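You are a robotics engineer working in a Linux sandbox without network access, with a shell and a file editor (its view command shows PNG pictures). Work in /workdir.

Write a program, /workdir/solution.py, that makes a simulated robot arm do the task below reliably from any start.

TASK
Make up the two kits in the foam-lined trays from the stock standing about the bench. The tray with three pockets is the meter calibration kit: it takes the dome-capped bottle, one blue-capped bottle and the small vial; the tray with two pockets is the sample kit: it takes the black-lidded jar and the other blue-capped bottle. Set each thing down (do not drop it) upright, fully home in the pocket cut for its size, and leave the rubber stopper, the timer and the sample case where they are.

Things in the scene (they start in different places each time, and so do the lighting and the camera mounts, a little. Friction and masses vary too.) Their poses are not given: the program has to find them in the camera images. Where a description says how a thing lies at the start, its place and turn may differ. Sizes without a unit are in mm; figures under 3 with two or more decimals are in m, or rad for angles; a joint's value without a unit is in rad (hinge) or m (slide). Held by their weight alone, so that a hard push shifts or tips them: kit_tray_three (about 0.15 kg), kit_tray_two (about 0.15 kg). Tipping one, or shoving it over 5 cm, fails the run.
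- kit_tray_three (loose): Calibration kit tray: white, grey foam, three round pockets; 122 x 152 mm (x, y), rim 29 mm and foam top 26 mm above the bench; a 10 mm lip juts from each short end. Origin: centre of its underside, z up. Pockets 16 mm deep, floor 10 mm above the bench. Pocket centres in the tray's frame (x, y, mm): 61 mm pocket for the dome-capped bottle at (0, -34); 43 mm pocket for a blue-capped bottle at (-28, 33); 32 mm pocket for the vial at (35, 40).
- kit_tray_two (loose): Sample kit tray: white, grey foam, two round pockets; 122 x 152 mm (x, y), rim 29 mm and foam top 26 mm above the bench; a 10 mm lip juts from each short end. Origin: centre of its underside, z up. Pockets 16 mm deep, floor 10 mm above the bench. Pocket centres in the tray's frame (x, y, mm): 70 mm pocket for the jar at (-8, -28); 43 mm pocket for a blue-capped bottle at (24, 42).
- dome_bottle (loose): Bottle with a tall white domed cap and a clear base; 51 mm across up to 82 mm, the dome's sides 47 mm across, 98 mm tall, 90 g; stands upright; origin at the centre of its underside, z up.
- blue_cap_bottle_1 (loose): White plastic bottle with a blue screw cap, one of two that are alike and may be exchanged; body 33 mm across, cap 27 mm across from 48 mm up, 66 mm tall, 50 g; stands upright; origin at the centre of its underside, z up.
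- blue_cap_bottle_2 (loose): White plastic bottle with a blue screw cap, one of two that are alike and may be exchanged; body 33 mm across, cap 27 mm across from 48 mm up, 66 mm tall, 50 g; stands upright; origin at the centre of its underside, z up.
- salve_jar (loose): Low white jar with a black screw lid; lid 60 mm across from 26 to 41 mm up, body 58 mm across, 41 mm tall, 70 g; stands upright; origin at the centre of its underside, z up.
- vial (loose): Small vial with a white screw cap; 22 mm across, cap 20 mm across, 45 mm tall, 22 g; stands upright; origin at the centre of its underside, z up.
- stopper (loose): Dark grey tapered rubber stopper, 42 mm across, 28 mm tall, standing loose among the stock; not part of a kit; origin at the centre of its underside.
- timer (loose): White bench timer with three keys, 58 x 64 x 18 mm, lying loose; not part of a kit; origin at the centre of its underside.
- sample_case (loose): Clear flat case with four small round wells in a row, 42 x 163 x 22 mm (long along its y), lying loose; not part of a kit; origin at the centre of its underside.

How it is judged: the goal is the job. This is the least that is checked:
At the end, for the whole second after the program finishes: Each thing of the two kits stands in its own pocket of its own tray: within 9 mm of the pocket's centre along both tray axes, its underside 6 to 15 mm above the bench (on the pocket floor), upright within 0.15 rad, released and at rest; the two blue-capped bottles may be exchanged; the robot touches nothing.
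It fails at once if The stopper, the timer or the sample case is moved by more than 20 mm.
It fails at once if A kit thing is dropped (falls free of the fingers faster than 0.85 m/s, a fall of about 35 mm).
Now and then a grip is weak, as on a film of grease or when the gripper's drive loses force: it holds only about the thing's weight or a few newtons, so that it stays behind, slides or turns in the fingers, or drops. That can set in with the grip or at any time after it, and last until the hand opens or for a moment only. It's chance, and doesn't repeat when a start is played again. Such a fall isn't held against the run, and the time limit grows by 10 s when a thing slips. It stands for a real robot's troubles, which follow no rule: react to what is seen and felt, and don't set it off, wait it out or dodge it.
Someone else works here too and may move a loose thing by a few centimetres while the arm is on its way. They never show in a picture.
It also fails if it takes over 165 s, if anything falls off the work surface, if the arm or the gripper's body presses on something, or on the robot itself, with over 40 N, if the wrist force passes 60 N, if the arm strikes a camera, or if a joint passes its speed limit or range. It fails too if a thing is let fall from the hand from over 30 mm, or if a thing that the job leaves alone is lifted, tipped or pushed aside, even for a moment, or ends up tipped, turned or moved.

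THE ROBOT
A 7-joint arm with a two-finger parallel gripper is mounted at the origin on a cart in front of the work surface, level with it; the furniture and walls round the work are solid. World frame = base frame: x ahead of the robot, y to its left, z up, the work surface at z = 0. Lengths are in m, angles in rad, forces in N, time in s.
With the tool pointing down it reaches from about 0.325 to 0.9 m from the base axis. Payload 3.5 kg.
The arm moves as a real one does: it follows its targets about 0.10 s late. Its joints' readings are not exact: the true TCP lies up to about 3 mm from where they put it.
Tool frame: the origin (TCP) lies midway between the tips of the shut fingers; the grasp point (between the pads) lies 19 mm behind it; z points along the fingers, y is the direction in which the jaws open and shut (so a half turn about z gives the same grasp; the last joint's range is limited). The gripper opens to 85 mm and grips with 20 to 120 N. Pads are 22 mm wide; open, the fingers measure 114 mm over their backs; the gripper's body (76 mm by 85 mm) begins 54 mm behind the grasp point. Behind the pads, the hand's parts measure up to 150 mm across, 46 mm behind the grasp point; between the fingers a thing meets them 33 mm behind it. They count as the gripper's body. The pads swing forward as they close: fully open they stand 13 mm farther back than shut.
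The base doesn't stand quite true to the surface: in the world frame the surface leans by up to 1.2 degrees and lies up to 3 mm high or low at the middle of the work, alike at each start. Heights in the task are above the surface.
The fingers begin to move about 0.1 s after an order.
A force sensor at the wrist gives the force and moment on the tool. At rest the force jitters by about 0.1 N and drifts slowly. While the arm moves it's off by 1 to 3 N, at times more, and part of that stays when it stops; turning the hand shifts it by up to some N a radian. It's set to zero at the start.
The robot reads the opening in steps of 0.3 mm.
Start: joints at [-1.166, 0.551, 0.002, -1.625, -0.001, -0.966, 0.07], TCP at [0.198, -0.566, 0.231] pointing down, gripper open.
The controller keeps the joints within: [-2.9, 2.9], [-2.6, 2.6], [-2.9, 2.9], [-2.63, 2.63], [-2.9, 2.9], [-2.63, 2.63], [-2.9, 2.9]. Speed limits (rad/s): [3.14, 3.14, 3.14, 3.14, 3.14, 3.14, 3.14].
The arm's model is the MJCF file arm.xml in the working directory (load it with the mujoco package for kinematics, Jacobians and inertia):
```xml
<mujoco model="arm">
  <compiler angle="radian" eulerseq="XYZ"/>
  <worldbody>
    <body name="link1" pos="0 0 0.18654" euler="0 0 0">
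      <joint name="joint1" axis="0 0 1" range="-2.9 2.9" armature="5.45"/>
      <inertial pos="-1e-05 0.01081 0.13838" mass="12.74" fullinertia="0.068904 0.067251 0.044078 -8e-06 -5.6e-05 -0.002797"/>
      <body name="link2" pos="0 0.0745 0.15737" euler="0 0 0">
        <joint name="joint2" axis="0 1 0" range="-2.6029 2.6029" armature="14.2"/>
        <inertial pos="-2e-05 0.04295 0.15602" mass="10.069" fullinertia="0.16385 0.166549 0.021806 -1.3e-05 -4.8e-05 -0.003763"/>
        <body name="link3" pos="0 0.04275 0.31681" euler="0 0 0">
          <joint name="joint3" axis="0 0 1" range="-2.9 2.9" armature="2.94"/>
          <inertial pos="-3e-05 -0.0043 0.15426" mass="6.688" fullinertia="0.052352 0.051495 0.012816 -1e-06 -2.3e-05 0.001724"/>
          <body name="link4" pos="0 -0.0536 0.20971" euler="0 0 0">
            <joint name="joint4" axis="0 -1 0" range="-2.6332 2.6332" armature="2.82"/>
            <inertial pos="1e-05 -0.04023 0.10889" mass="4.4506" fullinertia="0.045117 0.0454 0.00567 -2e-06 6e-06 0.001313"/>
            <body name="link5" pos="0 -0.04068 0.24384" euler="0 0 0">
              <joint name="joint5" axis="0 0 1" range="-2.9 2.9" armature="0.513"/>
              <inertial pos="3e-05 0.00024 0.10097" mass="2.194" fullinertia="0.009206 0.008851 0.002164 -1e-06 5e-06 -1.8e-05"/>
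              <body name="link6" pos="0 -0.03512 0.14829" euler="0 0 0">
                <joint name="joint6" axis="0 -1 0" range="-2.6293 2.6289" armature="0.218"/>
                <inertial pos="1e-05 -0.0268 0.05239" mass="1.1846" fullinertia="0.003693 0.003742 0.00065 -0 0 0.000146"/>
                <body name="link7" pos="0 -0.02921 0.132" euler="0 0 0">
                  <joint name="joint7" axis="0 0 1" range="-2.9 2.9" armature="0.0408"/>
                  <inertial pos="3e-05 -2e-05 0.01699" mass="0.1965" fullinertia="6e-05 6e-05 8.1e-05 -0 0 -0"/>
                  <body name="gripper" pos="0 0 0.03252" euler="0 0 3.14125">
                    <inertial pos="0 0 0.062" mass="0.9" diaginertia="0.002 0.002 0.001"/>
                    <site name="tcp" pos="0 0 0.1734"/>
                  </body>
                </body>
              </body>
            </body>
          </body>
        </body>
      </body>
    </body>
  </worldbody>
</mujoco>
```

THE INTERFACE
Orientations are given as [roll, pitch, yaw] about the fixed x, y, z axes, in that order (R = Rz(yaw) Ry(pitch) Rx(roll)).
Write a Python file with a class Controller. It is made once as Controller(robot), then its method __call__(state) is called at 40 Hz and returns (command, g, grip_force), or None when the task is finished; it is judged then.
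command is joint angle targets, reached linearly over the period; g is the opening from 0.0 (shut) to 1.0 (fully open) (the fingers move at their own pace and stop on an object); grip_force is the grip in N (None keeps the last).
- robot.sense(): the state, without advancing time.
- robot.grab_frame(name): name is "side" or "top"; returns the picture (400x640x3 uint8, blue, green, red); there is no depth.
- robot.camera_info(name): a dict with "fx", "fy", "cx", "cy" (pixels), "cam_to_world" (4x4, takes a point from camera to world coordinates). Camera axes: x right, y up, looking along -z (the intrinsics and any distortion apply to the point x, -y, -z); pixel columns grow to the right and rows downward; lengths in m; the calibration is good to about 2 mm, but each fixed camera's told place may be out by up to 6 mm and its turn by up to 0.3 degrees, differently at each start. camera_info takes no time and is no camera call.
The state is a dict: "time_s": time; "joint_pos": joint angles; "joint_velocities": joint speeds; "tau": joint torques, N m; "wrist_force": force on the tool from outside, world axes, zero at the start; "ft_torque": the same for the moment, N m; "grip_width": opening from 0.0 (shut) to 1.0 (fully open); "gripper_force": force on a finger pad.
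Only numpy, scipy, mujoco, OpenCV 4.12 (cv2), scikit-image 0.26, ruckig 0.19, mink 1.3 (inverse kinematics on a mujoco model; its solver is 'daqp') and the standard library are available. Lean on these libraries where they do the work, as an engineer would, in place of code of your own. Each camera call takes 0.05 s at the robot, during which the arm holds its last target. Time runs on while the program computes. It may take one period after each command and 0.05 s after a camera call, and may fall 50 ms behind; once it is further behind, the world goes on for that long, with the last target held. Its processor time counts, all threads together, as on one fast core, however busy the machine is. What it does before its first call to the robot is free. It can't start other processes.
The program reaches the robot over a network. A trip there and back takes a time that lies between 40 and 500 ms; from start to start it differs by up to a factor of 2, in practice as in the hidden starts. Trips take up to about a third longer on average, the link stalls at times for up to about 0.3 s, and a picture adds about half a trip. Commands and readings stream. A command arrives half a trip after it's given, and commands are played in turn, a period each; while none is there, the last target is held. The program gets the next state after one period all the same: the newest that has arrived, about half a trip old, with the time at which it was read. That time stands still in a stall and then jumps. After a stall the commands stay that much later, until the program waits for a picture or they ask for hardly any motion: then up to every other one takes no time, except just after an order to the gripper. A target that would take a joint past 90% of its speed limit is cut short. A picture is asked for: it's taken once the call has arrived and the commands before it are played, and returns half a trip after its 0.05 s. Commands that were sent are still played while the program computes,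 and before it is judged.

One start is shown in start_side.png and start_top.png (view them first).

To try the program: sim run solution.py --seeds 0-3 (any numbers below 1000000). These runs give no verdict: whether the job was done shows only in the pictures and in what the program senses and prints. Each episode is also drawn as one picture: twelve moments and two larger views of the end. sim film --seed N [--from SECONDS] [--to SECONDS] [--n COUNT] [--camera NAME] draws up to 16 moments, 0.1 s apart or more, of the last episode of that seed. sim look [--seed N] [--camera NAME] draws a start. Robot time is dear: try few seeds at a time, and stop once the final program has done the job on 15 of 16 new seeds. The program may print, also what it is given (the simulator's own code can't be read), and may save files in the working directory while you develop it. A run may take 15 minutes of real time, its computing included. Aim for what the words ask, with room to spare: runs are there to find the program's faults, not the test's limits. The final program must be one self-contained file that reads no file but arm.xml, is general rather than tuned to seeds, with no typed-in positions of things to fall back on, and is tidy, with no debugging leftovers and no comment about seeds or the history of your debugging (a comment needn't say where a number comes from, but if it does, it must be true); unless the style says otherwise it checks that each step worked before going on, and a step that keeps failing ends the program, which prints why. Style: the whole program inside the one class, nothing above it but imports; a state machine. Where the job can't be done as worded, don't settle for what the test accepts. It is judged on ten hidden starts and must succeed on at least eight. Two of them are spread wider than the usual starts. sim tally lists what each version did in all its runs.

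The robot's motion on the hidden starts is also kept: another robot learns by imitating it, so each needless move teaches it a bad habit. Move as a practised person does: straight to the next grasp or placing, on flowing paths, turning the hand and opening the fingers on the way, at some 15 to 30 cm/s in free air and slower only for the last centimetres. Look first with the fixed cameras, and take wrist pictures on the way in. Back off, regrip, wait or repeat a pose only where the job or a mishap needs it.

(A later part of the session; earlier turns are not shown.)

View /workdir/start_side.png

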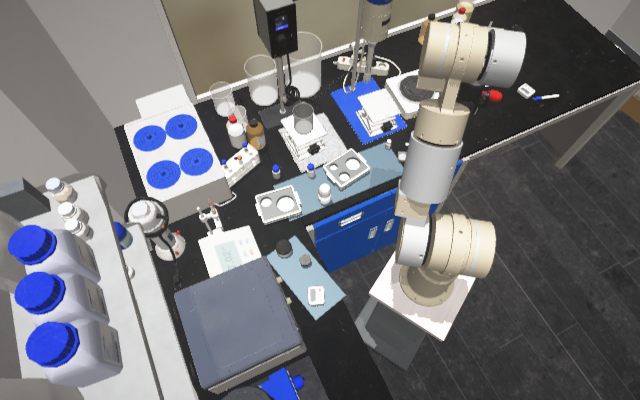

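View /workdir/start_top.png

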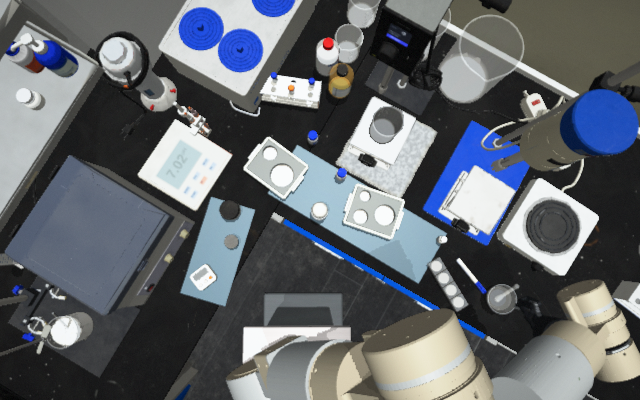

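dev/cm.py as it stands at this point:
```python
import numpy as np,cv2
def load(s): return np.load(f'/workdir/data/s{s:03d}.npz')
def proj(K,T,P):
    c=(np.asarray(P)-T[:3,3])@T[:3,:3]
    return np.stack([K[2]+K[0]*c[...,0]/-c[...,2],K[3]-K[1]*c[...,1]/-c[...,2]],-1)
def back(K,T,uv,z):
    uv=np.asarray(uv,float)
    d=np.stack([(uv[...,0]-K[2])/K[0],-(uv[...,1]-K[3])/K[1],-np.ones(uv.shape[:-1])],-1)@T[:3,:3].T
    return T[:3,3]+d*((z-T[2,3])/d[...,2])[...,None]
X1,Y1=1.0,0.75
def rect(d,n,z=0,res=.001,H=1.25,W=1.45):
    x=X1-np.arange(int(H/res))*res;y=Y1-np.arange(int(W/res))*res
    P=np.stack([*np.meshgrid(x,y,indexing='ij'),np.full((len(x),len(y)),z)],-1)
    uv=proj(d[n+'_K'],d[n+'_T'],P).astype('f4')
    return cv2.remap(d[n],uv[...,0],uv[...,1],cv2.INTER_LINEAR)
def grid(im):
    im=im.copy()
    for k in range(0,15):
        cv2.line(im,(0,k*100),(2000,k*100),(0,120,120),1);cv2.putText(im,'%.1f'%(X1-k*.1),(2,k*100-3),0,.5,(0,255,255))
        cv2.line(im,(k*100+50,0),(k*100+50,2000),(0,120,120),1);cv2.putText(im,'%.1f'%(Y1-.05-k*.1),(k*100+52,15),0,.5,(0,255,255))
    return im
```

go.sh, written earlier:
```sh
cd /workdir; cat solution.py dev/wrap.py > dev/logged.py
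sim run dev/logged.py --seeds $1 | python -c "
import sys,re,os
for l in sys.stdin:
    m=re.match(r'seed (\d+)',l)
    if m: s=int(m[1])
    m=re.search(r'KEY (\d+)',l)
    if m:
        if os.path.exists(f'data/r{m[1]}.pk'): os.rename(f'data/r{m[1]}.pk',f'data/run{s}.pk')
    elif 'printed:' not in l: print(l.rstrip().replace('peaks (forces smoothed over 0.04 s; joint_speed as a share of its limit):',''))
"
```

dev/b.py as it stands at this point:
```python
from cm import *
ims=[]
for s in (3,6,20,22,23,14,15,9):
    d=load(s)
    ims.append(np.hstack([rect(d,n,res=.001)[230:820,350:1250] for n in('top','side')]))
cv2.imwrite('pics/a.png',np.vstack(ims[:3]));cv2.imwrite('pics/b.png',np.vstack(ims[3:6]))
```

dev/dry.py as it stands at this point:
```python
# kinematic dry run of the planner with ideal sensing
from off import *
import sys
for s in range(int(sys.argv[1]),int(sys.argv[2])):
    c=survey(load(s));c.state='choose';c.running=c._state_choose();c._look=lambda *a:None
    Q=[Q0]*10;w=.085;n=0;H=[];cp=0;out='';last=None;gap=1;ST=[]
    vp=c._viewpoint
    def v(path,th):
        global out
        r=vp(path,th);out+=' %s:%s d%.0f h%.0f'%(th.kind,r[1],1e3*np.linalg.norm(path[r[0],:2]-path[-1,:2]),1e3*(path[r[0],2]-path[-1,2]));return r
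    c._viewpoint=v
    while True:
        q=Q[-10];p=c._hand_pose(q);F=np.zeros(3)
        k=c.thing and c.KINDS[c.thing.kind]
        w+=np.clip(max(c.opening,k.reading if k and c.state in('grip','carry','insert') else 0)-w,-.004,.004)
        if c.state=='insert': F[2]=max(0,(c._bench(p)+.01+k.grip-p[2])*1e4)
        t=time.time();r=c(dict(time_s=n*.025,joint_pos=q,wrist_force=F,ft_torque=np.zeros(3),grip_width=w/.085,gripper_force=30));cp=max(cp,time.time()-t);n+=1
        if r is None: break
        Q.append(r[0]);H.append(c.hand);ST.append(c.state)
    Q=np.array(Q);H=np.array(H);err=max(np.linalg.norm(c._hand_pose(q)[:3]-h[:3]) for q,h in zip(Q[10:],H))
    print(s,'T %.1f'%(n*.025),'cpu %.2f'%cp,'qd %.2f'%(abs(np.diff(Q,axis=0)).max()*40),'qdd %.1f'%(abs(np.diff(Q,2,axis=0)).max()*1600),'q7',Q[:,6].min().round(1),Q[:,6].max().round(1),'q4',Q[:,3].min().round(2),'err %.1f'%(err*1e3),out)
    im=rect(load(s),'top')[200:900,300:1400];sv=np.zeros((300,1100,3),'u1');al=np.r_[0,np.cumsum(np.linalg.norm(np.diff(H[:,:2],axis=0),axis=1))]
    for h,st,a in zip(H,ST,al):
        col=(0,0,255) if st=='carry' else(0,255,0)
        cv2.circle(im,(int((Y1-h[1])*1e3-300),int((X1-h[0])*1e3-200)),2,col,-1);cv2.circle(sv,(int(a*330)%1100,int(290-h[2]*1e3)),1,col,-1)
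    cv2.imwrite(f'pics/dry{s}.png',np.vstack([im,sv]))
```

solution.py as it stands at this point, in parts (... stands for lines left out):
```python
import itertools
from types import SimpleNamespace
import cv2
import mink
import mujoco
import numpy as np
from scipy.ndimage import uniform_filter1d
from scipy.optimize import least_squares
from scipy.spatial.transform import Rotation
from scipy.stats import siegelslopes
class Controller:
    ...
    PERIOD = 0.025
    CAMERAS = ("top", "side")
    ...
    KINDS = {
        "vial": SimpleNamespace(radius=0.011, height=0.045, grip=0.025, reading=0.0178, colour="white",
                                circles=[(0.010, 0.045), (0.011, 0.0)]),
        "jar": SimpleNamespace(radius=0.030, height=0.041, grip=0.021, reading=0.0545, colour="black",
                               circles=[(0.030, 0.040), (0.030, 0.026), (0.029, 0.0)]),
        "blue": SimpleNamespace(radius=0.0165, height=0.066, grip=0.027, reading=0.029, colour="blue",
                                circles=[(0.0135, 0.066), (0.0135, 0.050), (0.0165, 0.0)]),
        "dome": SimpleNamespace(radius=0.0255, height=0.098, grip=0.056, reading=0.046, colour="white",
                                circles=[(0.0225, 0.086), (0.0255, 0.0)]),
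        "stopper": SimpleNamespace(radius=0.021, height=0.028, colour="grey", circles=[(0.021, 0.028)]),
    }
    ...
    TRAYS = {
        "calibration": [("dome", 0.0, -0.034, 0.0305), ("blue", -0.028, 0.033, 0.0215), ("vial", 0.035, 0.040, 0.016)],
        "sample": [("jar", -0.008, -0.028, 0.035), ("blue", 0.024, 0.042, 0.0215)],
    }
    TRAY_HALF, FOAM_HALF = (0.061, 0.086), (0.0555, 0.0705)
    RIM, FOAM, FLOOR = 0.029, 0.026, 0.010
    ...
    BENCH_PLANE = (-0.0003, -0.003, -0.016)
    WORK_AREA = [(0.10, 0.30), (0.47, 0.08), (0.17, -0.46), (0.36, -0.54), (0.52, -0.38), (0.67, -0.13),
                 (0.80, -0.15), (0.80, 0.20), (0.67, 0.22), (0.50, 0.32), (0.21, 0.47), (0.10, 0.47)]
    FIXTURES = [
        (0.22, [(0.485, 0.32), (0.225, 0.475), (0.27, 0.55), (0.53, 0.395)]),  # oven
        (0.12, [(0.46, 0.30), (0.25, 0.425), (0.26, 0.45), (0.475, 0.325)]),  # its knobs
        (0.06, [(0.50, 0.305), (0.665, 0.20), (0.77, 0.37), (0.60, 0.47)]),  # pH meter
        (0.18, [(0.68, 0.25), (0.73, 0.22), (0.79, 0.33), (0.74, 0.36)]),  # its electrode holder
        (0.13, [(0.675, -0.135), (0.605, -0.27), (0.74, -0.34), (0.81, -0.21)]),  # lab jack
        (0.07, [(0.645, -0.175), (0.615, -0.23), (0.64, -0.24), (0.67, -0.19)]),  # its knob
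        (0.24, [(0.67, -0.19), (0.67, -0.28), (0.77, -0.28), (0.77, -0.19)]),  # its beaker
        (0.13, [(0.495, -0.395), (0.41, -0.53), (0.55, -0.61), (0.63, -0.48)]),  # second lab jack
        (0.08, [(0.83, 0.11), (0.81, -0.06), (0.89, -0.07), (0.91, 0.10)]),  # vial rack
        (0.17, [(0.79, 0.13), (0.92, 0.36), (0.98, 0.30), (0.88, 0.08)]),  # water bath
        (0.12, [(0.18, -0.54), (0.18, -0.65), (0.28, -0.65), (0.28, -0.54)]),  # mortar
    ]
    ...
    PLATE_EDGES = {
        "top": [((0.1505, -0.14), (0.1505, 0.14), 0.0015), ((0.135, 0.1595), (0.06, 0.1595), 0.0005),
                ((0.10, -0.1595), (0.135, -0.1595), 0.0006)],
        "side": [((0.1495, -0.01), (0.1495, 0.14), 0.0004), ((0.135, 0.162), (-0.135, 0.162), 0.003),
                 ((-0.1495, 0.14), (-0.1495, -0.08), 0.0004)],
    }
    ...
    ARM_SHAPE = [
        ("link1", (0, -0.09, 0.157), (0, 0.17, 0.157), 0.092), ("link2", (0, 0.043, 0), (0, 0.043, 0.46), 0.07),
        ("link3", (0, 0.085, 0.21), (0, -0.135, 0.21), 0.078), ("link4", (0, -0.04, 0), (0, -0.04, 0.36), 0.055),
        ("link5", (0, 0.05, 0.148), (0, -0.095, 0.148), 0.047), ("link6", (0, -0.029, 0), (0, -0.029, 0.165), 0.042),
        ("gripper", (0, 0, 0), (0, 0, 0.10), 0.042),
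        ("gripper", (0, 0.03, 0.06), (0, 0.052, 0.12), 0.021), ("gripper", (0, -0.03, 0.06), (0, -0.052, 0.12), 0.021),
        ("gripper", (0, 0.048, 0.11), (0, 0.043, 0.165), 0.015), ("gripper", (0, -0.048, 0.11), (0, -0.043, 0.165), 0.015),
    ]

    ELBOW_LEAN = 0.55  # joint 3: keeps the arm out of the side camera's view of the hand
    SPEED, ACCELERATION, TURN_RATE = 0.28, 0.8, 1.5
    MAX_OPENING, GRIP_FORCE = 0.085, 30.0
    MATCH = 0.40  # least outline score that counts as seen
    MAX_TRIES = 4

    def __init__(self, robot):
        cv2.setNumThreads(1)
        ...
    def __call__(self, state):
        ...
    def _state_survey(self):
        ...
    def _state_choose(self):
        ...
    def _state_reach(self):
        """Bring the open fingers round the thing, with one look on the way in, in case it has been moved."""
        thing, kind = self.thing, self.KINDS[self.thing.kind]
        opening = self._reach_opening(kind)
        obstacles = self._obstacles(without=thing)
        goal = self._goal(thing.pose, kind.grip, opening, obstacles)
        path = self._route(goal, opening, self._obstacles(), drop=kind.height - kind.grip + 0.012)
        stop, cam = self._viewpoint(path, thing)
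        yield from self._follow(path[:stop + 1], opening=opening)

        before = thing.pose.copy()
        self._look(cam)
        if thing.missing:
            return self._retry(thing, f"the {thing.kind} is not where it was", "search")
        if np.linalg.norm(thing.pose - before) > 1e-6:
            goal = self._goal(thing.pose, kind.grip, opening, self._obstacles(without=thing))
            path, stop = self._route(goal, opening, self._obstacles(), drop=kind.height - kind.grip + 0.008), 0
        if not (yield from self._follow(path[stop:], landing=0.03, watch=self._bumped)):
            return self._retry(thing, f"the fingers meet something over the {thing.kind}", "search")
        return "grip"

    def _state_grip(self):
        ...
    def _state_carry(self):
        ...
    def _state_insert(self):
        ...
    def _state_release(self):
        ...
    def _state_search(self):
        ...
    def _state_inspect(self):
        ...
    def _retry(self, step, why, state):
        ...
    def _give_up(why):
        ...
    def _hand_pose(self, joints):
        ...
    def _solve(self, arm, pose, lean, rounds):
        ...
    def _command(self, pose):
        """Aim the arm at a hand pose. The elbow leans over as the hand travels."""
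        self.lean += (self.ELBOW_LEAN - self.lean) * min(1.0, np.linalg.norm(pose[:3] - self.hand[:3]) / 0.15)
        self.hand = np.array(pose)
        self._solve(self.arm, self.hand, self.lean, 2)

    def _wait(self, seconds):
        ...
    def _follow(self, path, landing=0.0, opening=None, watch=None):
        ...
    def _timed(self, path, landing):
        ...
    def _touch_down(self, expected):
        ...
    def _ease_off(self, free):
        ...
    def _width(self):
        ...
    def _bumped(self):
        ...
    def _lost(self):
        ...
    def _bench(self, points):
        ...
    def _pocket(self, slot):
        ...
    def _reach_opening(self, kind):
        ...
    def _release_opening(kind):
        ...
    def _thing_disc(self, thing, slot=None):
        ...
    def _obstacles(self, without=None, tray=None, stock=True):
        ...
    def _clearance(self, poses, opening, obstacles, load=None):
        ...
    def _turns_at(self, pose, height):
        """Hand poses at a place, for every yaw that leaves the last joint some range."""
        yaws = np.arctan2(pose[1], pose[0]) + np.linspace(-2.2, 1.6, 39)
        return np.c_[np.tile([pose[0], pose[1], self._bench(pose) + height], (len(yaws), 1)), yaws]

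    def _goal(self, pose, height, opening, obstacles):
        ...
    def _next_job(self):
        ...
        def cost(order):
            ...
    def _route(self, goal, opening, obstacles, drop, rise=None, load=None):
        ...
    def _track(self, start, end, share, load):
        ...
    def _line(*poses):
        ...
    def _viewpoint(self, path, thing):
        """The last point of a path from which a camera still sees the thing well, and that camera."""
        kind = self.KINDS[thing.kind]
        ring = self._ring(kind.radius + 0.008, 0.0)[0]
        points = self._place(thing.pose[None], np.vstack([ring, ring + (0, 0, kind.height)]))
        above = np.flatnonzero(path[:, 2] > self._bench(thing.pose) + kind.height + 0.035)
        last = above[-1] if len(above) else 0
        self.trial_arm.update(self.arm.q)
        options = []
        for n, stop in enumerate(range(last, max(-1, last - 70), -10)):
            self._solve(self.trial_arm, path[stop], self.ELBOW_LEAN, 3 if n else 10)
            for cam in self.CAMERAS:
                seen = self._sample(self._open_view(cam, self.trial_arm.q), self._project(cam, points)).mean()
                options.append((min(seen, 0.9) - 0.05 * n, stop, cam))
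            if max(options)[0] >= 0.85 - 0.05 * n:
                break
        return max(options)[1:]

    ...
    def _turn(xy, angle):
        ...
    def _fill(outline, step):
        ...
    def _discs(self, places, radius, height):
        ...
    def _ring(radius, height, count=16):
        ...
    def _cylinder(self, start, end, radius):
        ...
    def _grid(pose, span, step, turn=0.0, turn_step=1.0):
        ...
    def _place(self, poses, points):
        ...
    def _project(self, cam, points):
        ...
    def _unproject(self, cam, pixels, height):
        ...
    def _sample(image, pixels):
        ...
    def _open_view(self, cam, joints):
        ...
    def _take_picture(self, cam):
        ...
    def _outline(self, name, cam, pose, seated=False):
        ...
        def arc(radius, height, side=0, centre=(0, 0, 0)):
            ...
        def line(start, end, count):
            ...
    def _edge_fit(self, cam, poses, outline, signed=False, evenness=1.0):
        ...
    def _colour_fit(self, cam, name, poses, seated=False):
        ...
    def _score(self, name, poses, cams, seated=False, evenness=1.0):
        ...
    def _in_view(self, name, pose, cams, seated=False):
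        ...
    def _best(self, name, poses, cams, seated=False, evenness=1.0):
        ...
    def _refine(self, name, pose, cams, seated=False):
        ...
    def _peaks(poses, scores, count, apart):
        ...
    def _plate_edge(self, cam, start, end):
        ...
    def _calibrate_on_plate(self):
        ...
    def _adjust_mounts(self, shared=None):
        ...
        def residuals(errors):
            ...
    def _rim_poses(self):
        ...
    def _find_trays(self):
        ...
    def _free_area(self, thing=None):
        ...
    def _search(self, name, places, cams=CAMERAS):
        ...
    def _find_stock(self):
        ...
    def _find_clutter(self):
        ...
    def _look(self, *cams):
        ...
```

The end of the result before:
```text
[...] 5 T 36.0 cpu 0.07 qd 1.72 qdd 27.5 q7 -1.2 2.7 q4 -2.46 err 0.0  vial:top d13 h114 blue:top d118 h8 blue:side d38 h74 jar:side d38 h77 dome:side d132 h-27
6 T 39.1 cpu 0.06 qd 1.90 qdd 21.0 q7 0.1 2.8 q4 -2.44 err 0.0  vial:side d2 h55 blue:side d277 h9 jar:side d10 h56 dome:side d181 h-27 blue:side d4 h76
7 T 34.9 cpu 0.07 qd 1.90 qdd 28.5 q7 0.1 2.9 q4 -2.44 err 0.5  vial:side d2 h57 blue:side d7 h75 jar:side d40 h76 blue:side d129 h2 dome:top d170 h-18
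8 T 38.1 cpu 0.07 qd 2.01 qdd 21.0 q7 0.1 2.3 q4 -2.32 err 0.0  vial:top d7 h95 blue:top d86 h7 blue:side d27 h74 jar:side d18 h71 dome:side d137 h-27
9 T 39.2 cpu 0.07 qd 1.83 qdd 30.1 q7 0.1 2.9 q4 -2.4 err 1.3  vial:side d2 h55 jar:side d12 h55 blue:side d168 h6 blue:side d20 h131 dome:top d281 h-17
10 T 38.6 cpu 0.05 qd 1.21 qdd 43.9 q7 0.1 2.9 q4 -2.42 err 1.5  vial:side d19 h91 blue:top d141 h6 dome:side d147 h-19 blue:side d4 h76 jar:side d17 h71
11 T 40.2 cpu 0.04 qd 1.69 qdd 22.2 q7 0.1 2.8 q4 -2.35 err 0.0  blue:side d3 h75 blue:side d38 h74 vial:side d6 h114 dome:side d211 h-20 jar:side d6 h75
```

```bash
cd /workdir; python - <<'E'
s=open('solution.py').read()
s=s.replace("np.linspace(-2.2, 1.6, 39)","np.linspace(-1.8, 2.4, 43)")
s=s.replace("kind.height + 0.035)","kind.height + 0.025)").replace("drop=kind.height - kind.grip + 0.012","drop=kind.height - kind.grip + 0.015")
s=s.replace("self.lean += (self.ELBOW_LEAN - self.lean) * min(1.0, np.linalg.norm(pose[:3] - self.hand[:3]) / 0.15)","self.lean += min(0.05 * (self.ELBOW_LEAN - self.lean), 2.0 * np.linalg.norm(pose[:3] - self.hand[:3]))")
open('solution.py','w').write(s)
E
OMP_NUM_THREADS=1 python dev/dry.py 0 8; python -c "
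import cv2,numpy as np
cv2.imwrite('pics/a.png',np.hstack([cv2.imread(f'pics/dry{s}.png') for s in(1,4)]))"
```

View /workdir/pics/a.png

```text
0 T 37.2 cpu 0.06 qd 1.87 qdd 21.6 q7 0.1 2.3 q4 -2.44 err 0.0  blue:side d0 h65 blue:side d25 h73 vial:side d10 h64 dome:side d29 h72 jar:side d3 h66
1 T 40.4 cpu 0.06 qd 1.90 qdd 31.5 q7 -1.5 2.9 q4 -2.38 err 0.7  vial:side d22 h101 jar:side d19 h57 blue:side d42 h72 blue:side d8 h65 dome:side d8 h67
2 T 37.0 cpu 0.06 qd 1.82 qdd 21.0 q7 0.1 2.7 q4 -2.47 err 0.0  blue:side d1 h65 blue:side d4 h65 vial:side d10 h64 dome:side d7 h68 jar:side d26 h96
3 T 37.3 cpu 0.06 qd 1.71 qdd 25.0 q7 0.1 2.6 q4 -2.39 err 0.0  blue:side d1 h65 blue:side d4 h65 jar:side d1 h47 vial:side d24 h52 dome:side d29 h73
4 T 39.8 cpu 0.05 qd 1.94 qdd 21.0 q7 -1.4 2.7 q4 -2.48 err 0.0  blue:side d1 h65 vial:side d0 h45 blue:side d30 h69 jar:side d46 h105 dome:side d8 h67
5 T 36.9 cpu 0.06 qd 1.93 qdd 27.5 q7 -1.6 2.7 q4 -2.46 err 0.0  vial:top d9 h103 blue:side d5 h64 blue:side d25 h72 jar:side d45 h79 dome:side d45 h76
6 T 39.8 cpu 0.05 qd 1.90 qdd 21.0 q7 0.1 2.8 q4 -2.44 err 0.0  vial:side d0 h45 blue:side d31 h68 jar:side d2 h47 dome:side d8 h67 blue:side d1 h64
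7 T 35.5 cpu 0.05 qd 1.90 qdd 28.5 q7 0.1 2.9 q4 -2.44 err 0.5  vial:side d0 h45 blue:side d1 h65 jar:side d30 h73 blue:side d6 h64 dome:side d7 h67
```

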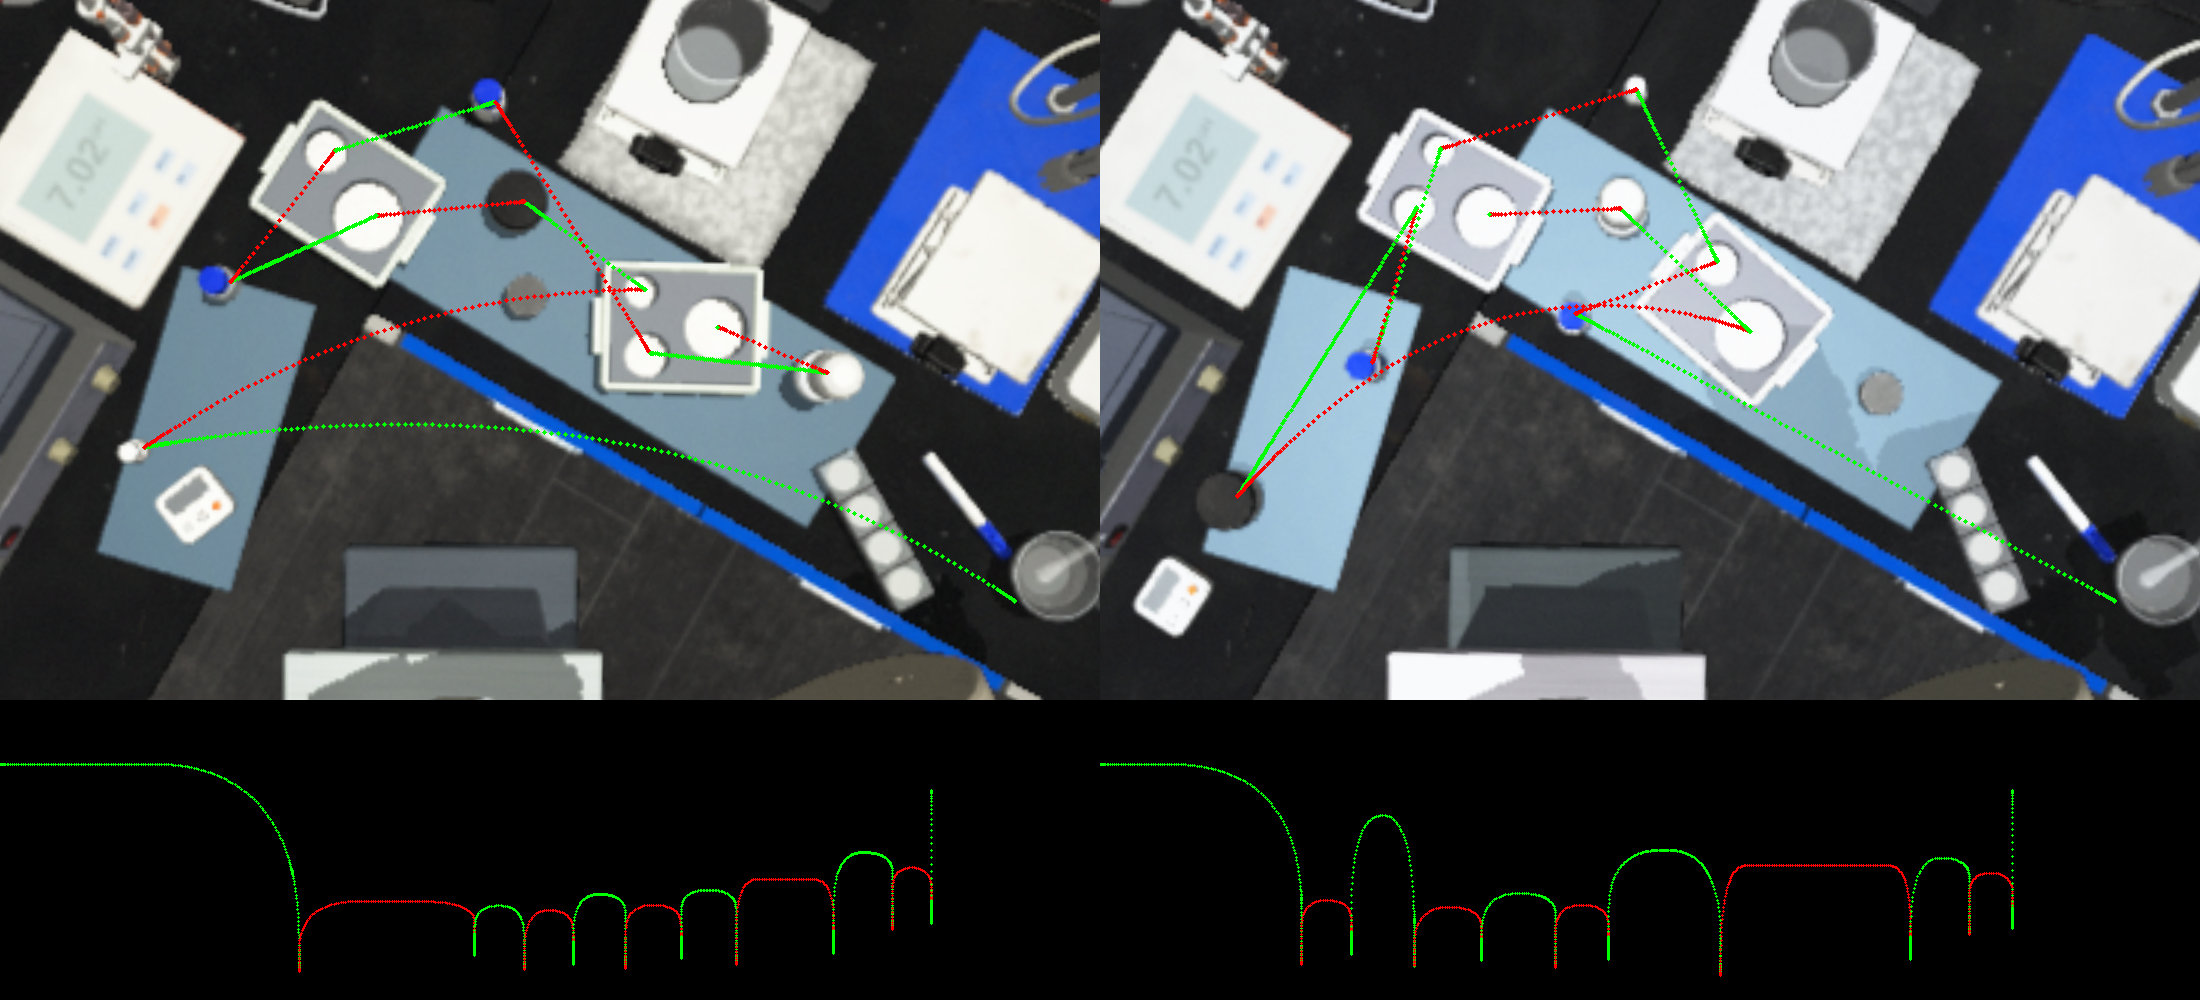

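```bash
cd /workdir; sed -i 's/np.linspace(-1.8, 2.4, 43)/np.linspace(-1.4, 2.6, 41)/; s/0.28, 0.8, 1.5/0.28, 0.8, 1.3/' solution.py; time bash dev/go.sh 0-3
cat > dev/rep.py <<'E'
import sys,pickle;sys.path.insert(0,'/workdir')
from cm import *
np.set_printoptions(precision=1,suppress=True,linewidth=200)
ims=[]
for s in sys.argv[1:]:
    D=pickle.load(open(f'data/run{s}.pk','rb'));L=D['L'];print('== seed',s,'max cpu',np.sort([l['cpu']*1e3 for l in L])[-8:])
    o='';prev=None
    for l in L:
        if l['state']!=prev:
            prev=l['state'];o+=('\n  '+str(l['kind']) if prev=='reach' else '')+' %s@%.1f'%(prev,l['time_s'])+('(w%.1f)'%(l['grip_width']*85) if prev in('carry','release','search') else '')
    print(o)
    for e in D['E']:
        t=e[1];pk=max(l['wrist_force'][2] for l in L if t-.5<l['time_s']<t+.6)
        print('  touch %.1f %s from'%(t,e[2]),e[3][:2]*1e3,'at',e[4][:2]*1e3,'yaw %.2f'%e[4][3],e[6] and 'dz %.1f'%((e[6][0]-e[5])*1e3),e[6] and e[6][1]*1e3,'peak %.0f'%pk)
    top=[p for p in D['P'] if p['cam']=='top'][-1];side=[p for p in D['P'] if p['cam']=='side'][-1]
    ims.append(np.hstack([cv2.resize(top['im'][100:320,170:470],None,fx=2,fy=2,interpolation=2),cv2.resize(side['im'][120:340,220:420],None,fx=2,fy=2,interpolation=2)]));cv2.putText(ims[-1],s,(5,25),0,1,(0,255,255),2)
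if len(ims)%2: ims.append(ims[0]*0)
cv2.imwrite('pics/a.png',np.vstack([np.hstack(ims[i:i+2]) for i in range(0,len(ims),2)]))
E
python dev/rep.py 0 1 2 3
```

View /workdir/pics/a.png

```text
seed 0: ran (45.44 s, 0.68 s of it while the program computed)
   {'wrist_N': 21.88, 'joint_speed': 0.55}
seed 1: ran (54.17 s, 0.57 s of it while the program computed)
   {'wrist_N': 20.97, 'joint_speed': 0.52}
    33.4 s: the blue slips from the fingers; trying again
seed 2: ran (50.85 s, 0.56 s of it while the program computed)
   {'wrist_N': 24.16, 'joint_speed': 0.56}; upsets: ['dome_bottle was moved 19 mm at 10.4 s']
    36.4 s: the jar slips from the fingers; trying again
seed 3: ran (58.43 s, 0.88 s of it while the program computed)
   {'wrist_N': 27.35, 'joint_speed': 0.49}; upsets: ['dome_bottle was moved 25 mm at 6.2 s']
    13.4 s: the blue slips from the fingers; trying again
    27.3 s: the jar slips from the fingers; trying again
seed 0 drawn, picture: /workdir/pics/film_31_0.png
seed 1 drawn, picture: /workdir/pics/film_31_1.png
seed 2 drawn, picture: /workdir/pics/film_31_2.png
seed 3 drawn, picture: /workdir/pics/film_31_3.png
4 run
== seed 0 max cpu [  15.4   17.4   23.4   24.    33.3   35.1   45.  1182. ]

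  blue reach@0.0 grip@4.1 carry@4.7(w29.9) insert@6.4 release@8.4(w29.9)
  blue reach@8.6 grip@12.4 carry@12.9(w30.5) insert@14.7 release@17.1(w30.5)
  vial reach@17.3 grip@19.9 carry@20.5(w17.9) insert@22.5 release@25.3(w17.9)
  dome reach@25.5 grip@28.7 carry@29.5(w45.1) insert@31.3 release@34.0(w45.1)
  jar reach@34.1 grip@36.9 carry@37.5(w55.5) insert@40.2 release@42.1(w55.5) inspect@42.3 done@43.4
  touch 8.4 blue from [ 413.5 -420.8] at [ 434.3 -246.9] yaw -1.32 dz 0.8 [0.8 8. ] peak 21
  touch 17.1 blue from [412.9 174.4] at [578.9 113.8] yaw -0.61 dz -1.0 [-8.   6.2] peak 15
  touch 25.3 vial from [475.5 192. ] at [636.4  87.1] yaw -0.66 dz -1.0 [-13.3   4.2] peak 11
  touch 34.0 dome from [ 538.8 -117.3] at [568.1  42. ] yaw -0.83 dz -0.0 [-4.  -4.8] peak 18
  touch 42.1 jar from [616.2 -86. ] at [ 377.8 -299.2] yaw -1.67 dz 2.2 [12.9 -0.7] peak 23
== seed 1 max cpu [  24.7   25.    25.9   29.    29.5   42.5  100.  1260.5]

  vial reach@0.0 grip@6.5 carry@7.2(w18.7) insert@10.1 release@12.9(w18.7)
  jar reach@13.1 grip@15.6 carry@16.3(w54.9) insert@17.8 release@20.1(w54.9)
  blue reach@20.3 grip@24.1 carry@24.8(w30.2) insert@26.4 release@28.9(w30.2)
  blue reach@29.1 grip@32.1 carry@32.7(w29.9) search@33.4(w17.6)
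  blue reach@35.1 grip@38.1 carry@38.7(w28.6) insert@41.1 release@43.3(w28.6)
  dome reach@43.5 grip@46.3 carry@47.0(w44.5) insert@48.5 release@50.9(w44.5) inspect@51.1 done@52.1
  touch 12.9 vial from [356.9 301.9] at [ 510.1 -195. ] yaw -0.77 dz -2.1 [-8.9 -1.1] peak 18
  touch 20.1 jar from [598.3 -74. ] at [584.2  73.7] yaw -1.27 dz 0.7 [14.6 -3. ] peak 17
  touch 28.9 blue from [518.2 219.2] at [649.2 115. ] yaw 0.88 dz -0.5 [-5. -5.] peak 10
  touch 43.3 blue from [696.5 -45. ] at [ 447. -200.] yaw 2.18 dz 2.0 [ 2.3 -1. ] peak 20
  touch 50.9 dome from [ 427.4 -377.1] at [ 472.8 -267.9] yaw 1.88 dz 0.4 [-13.   -0.8] peak 22
== seed 2 max cpu [  21.    22.2   23.    30.1   42.5   55.7  139.2 1184.3]

  blue reach@0.0 grip@4.1 carry@4.7(w30.5) insert@6.5 release@8.7(w30.5)
  blue reach@8.9 grip@11.7 carry@12.3(w29.4) insert@14.2 release@16.3(w29.4)
  vial reach@16.5 grip@19.0 carry@19.8(w18.7) insert@21.9 release@24.2(w18.4)
  dome reach@24.4 grip@27.3 carry@27.9(w45.1) insert@29.6 release@31.9(w45.1)
  jar reach@32.1 grip@35.2 carry@35.8(w55.5) search@36.4(w44.0)
  jar reach@38.1 grip@41.1 carry@41.7(w55.5) insert@44.9 release@47.6(w55.5) inspect@47.8 done@49.0
  touch 8.7 blue from [ 332.9 -298.6] at [ 510.9 -207.1] yaw -1.59 dz -0.9 [-2.8  7.2] peak 16
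  touch 16.3 blue from [ 580.4 -122.5] at [571.9 119.9] yaw -0.79 dz 0.3 [-10.1   1. ] peak 19
  touch 24.2 vial from [460.  144.7] at [630.5  95.7] yaw -0.75 dz -1.1 [-12.3 -10.2] peak 10
  touch 31.9 dome from [717.4 -48.9] at [564.3  47.7] yaw -0.92 dz 1.6 [7.5 2.6] peak 14
  touch 47.6 jar from [408.7 186.7] at [ 439.3 -235.3] yaw 0.31 dz 0.3 [-8.  22.5] peak 25
== seed 3 max cpu [  23.7   28.9   30.8   47.9   71.7   98.4  155.3 1241.7]

  blue reach@0.0 grip@4.4 carry@5.0(w29.1) insert@6.7 release@9.2(w29.1)
  blue reach@9.4 grip@12.0 carry@12.7(w30.2) search@13.4(w19.2)
  blue reach@15.2 grip@18.2 carry@18.8(w29.9) insert@20.7 release@23.1(w29.9)
  jar reach@23.3 grip@26.1 carry@26.7(w54.7) search@27.3(w43.4)
  jar reach@29.0 grip@32.0 carry@32.6(w54.4) insert@34.6 release@36.7(w54.4)
  vial reach@36.9 grip@40.2 carry@40.9(w18.4) insert@44.3 release@46.6(w18.4)
  dome reach@46.8 grip@49.9 carry@50.5(w45.1) insert@53.0 release@55.1(w45.1) inspect@55.3 done@56.4
  touch 9.2 blue from [ 419.2 -372.2] at [ 421.4 -191.3] yaw -1.33 dz 0.8 [-6.1  2.5] peak 29
  touch 23.1 blue from [468.5 -55.2] at [599.6 141.4] yaw -1.07 dz -1.1 [-5.8  0.8] peak 12
  touch 36.7 jar from [689.2  49.8] at [529.7 109.3] yaw 0.20 dz 1.9 [-6.8 14.2] peak 17
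  touch 46.6 vial from [475.1 231.2] at [ 484.3 -198.7] yaw -0.69 dz 0.3 [-6.7  0.4] peak 19
  touch 55.1 dome from [604.2 -31.9] at [ 433.5 -262.9] yaw -0.85 dz 1.4 [12.5  3.3] peak 16

real	2m59.234s
user	0m0.060s
sys	0m0.018s
```

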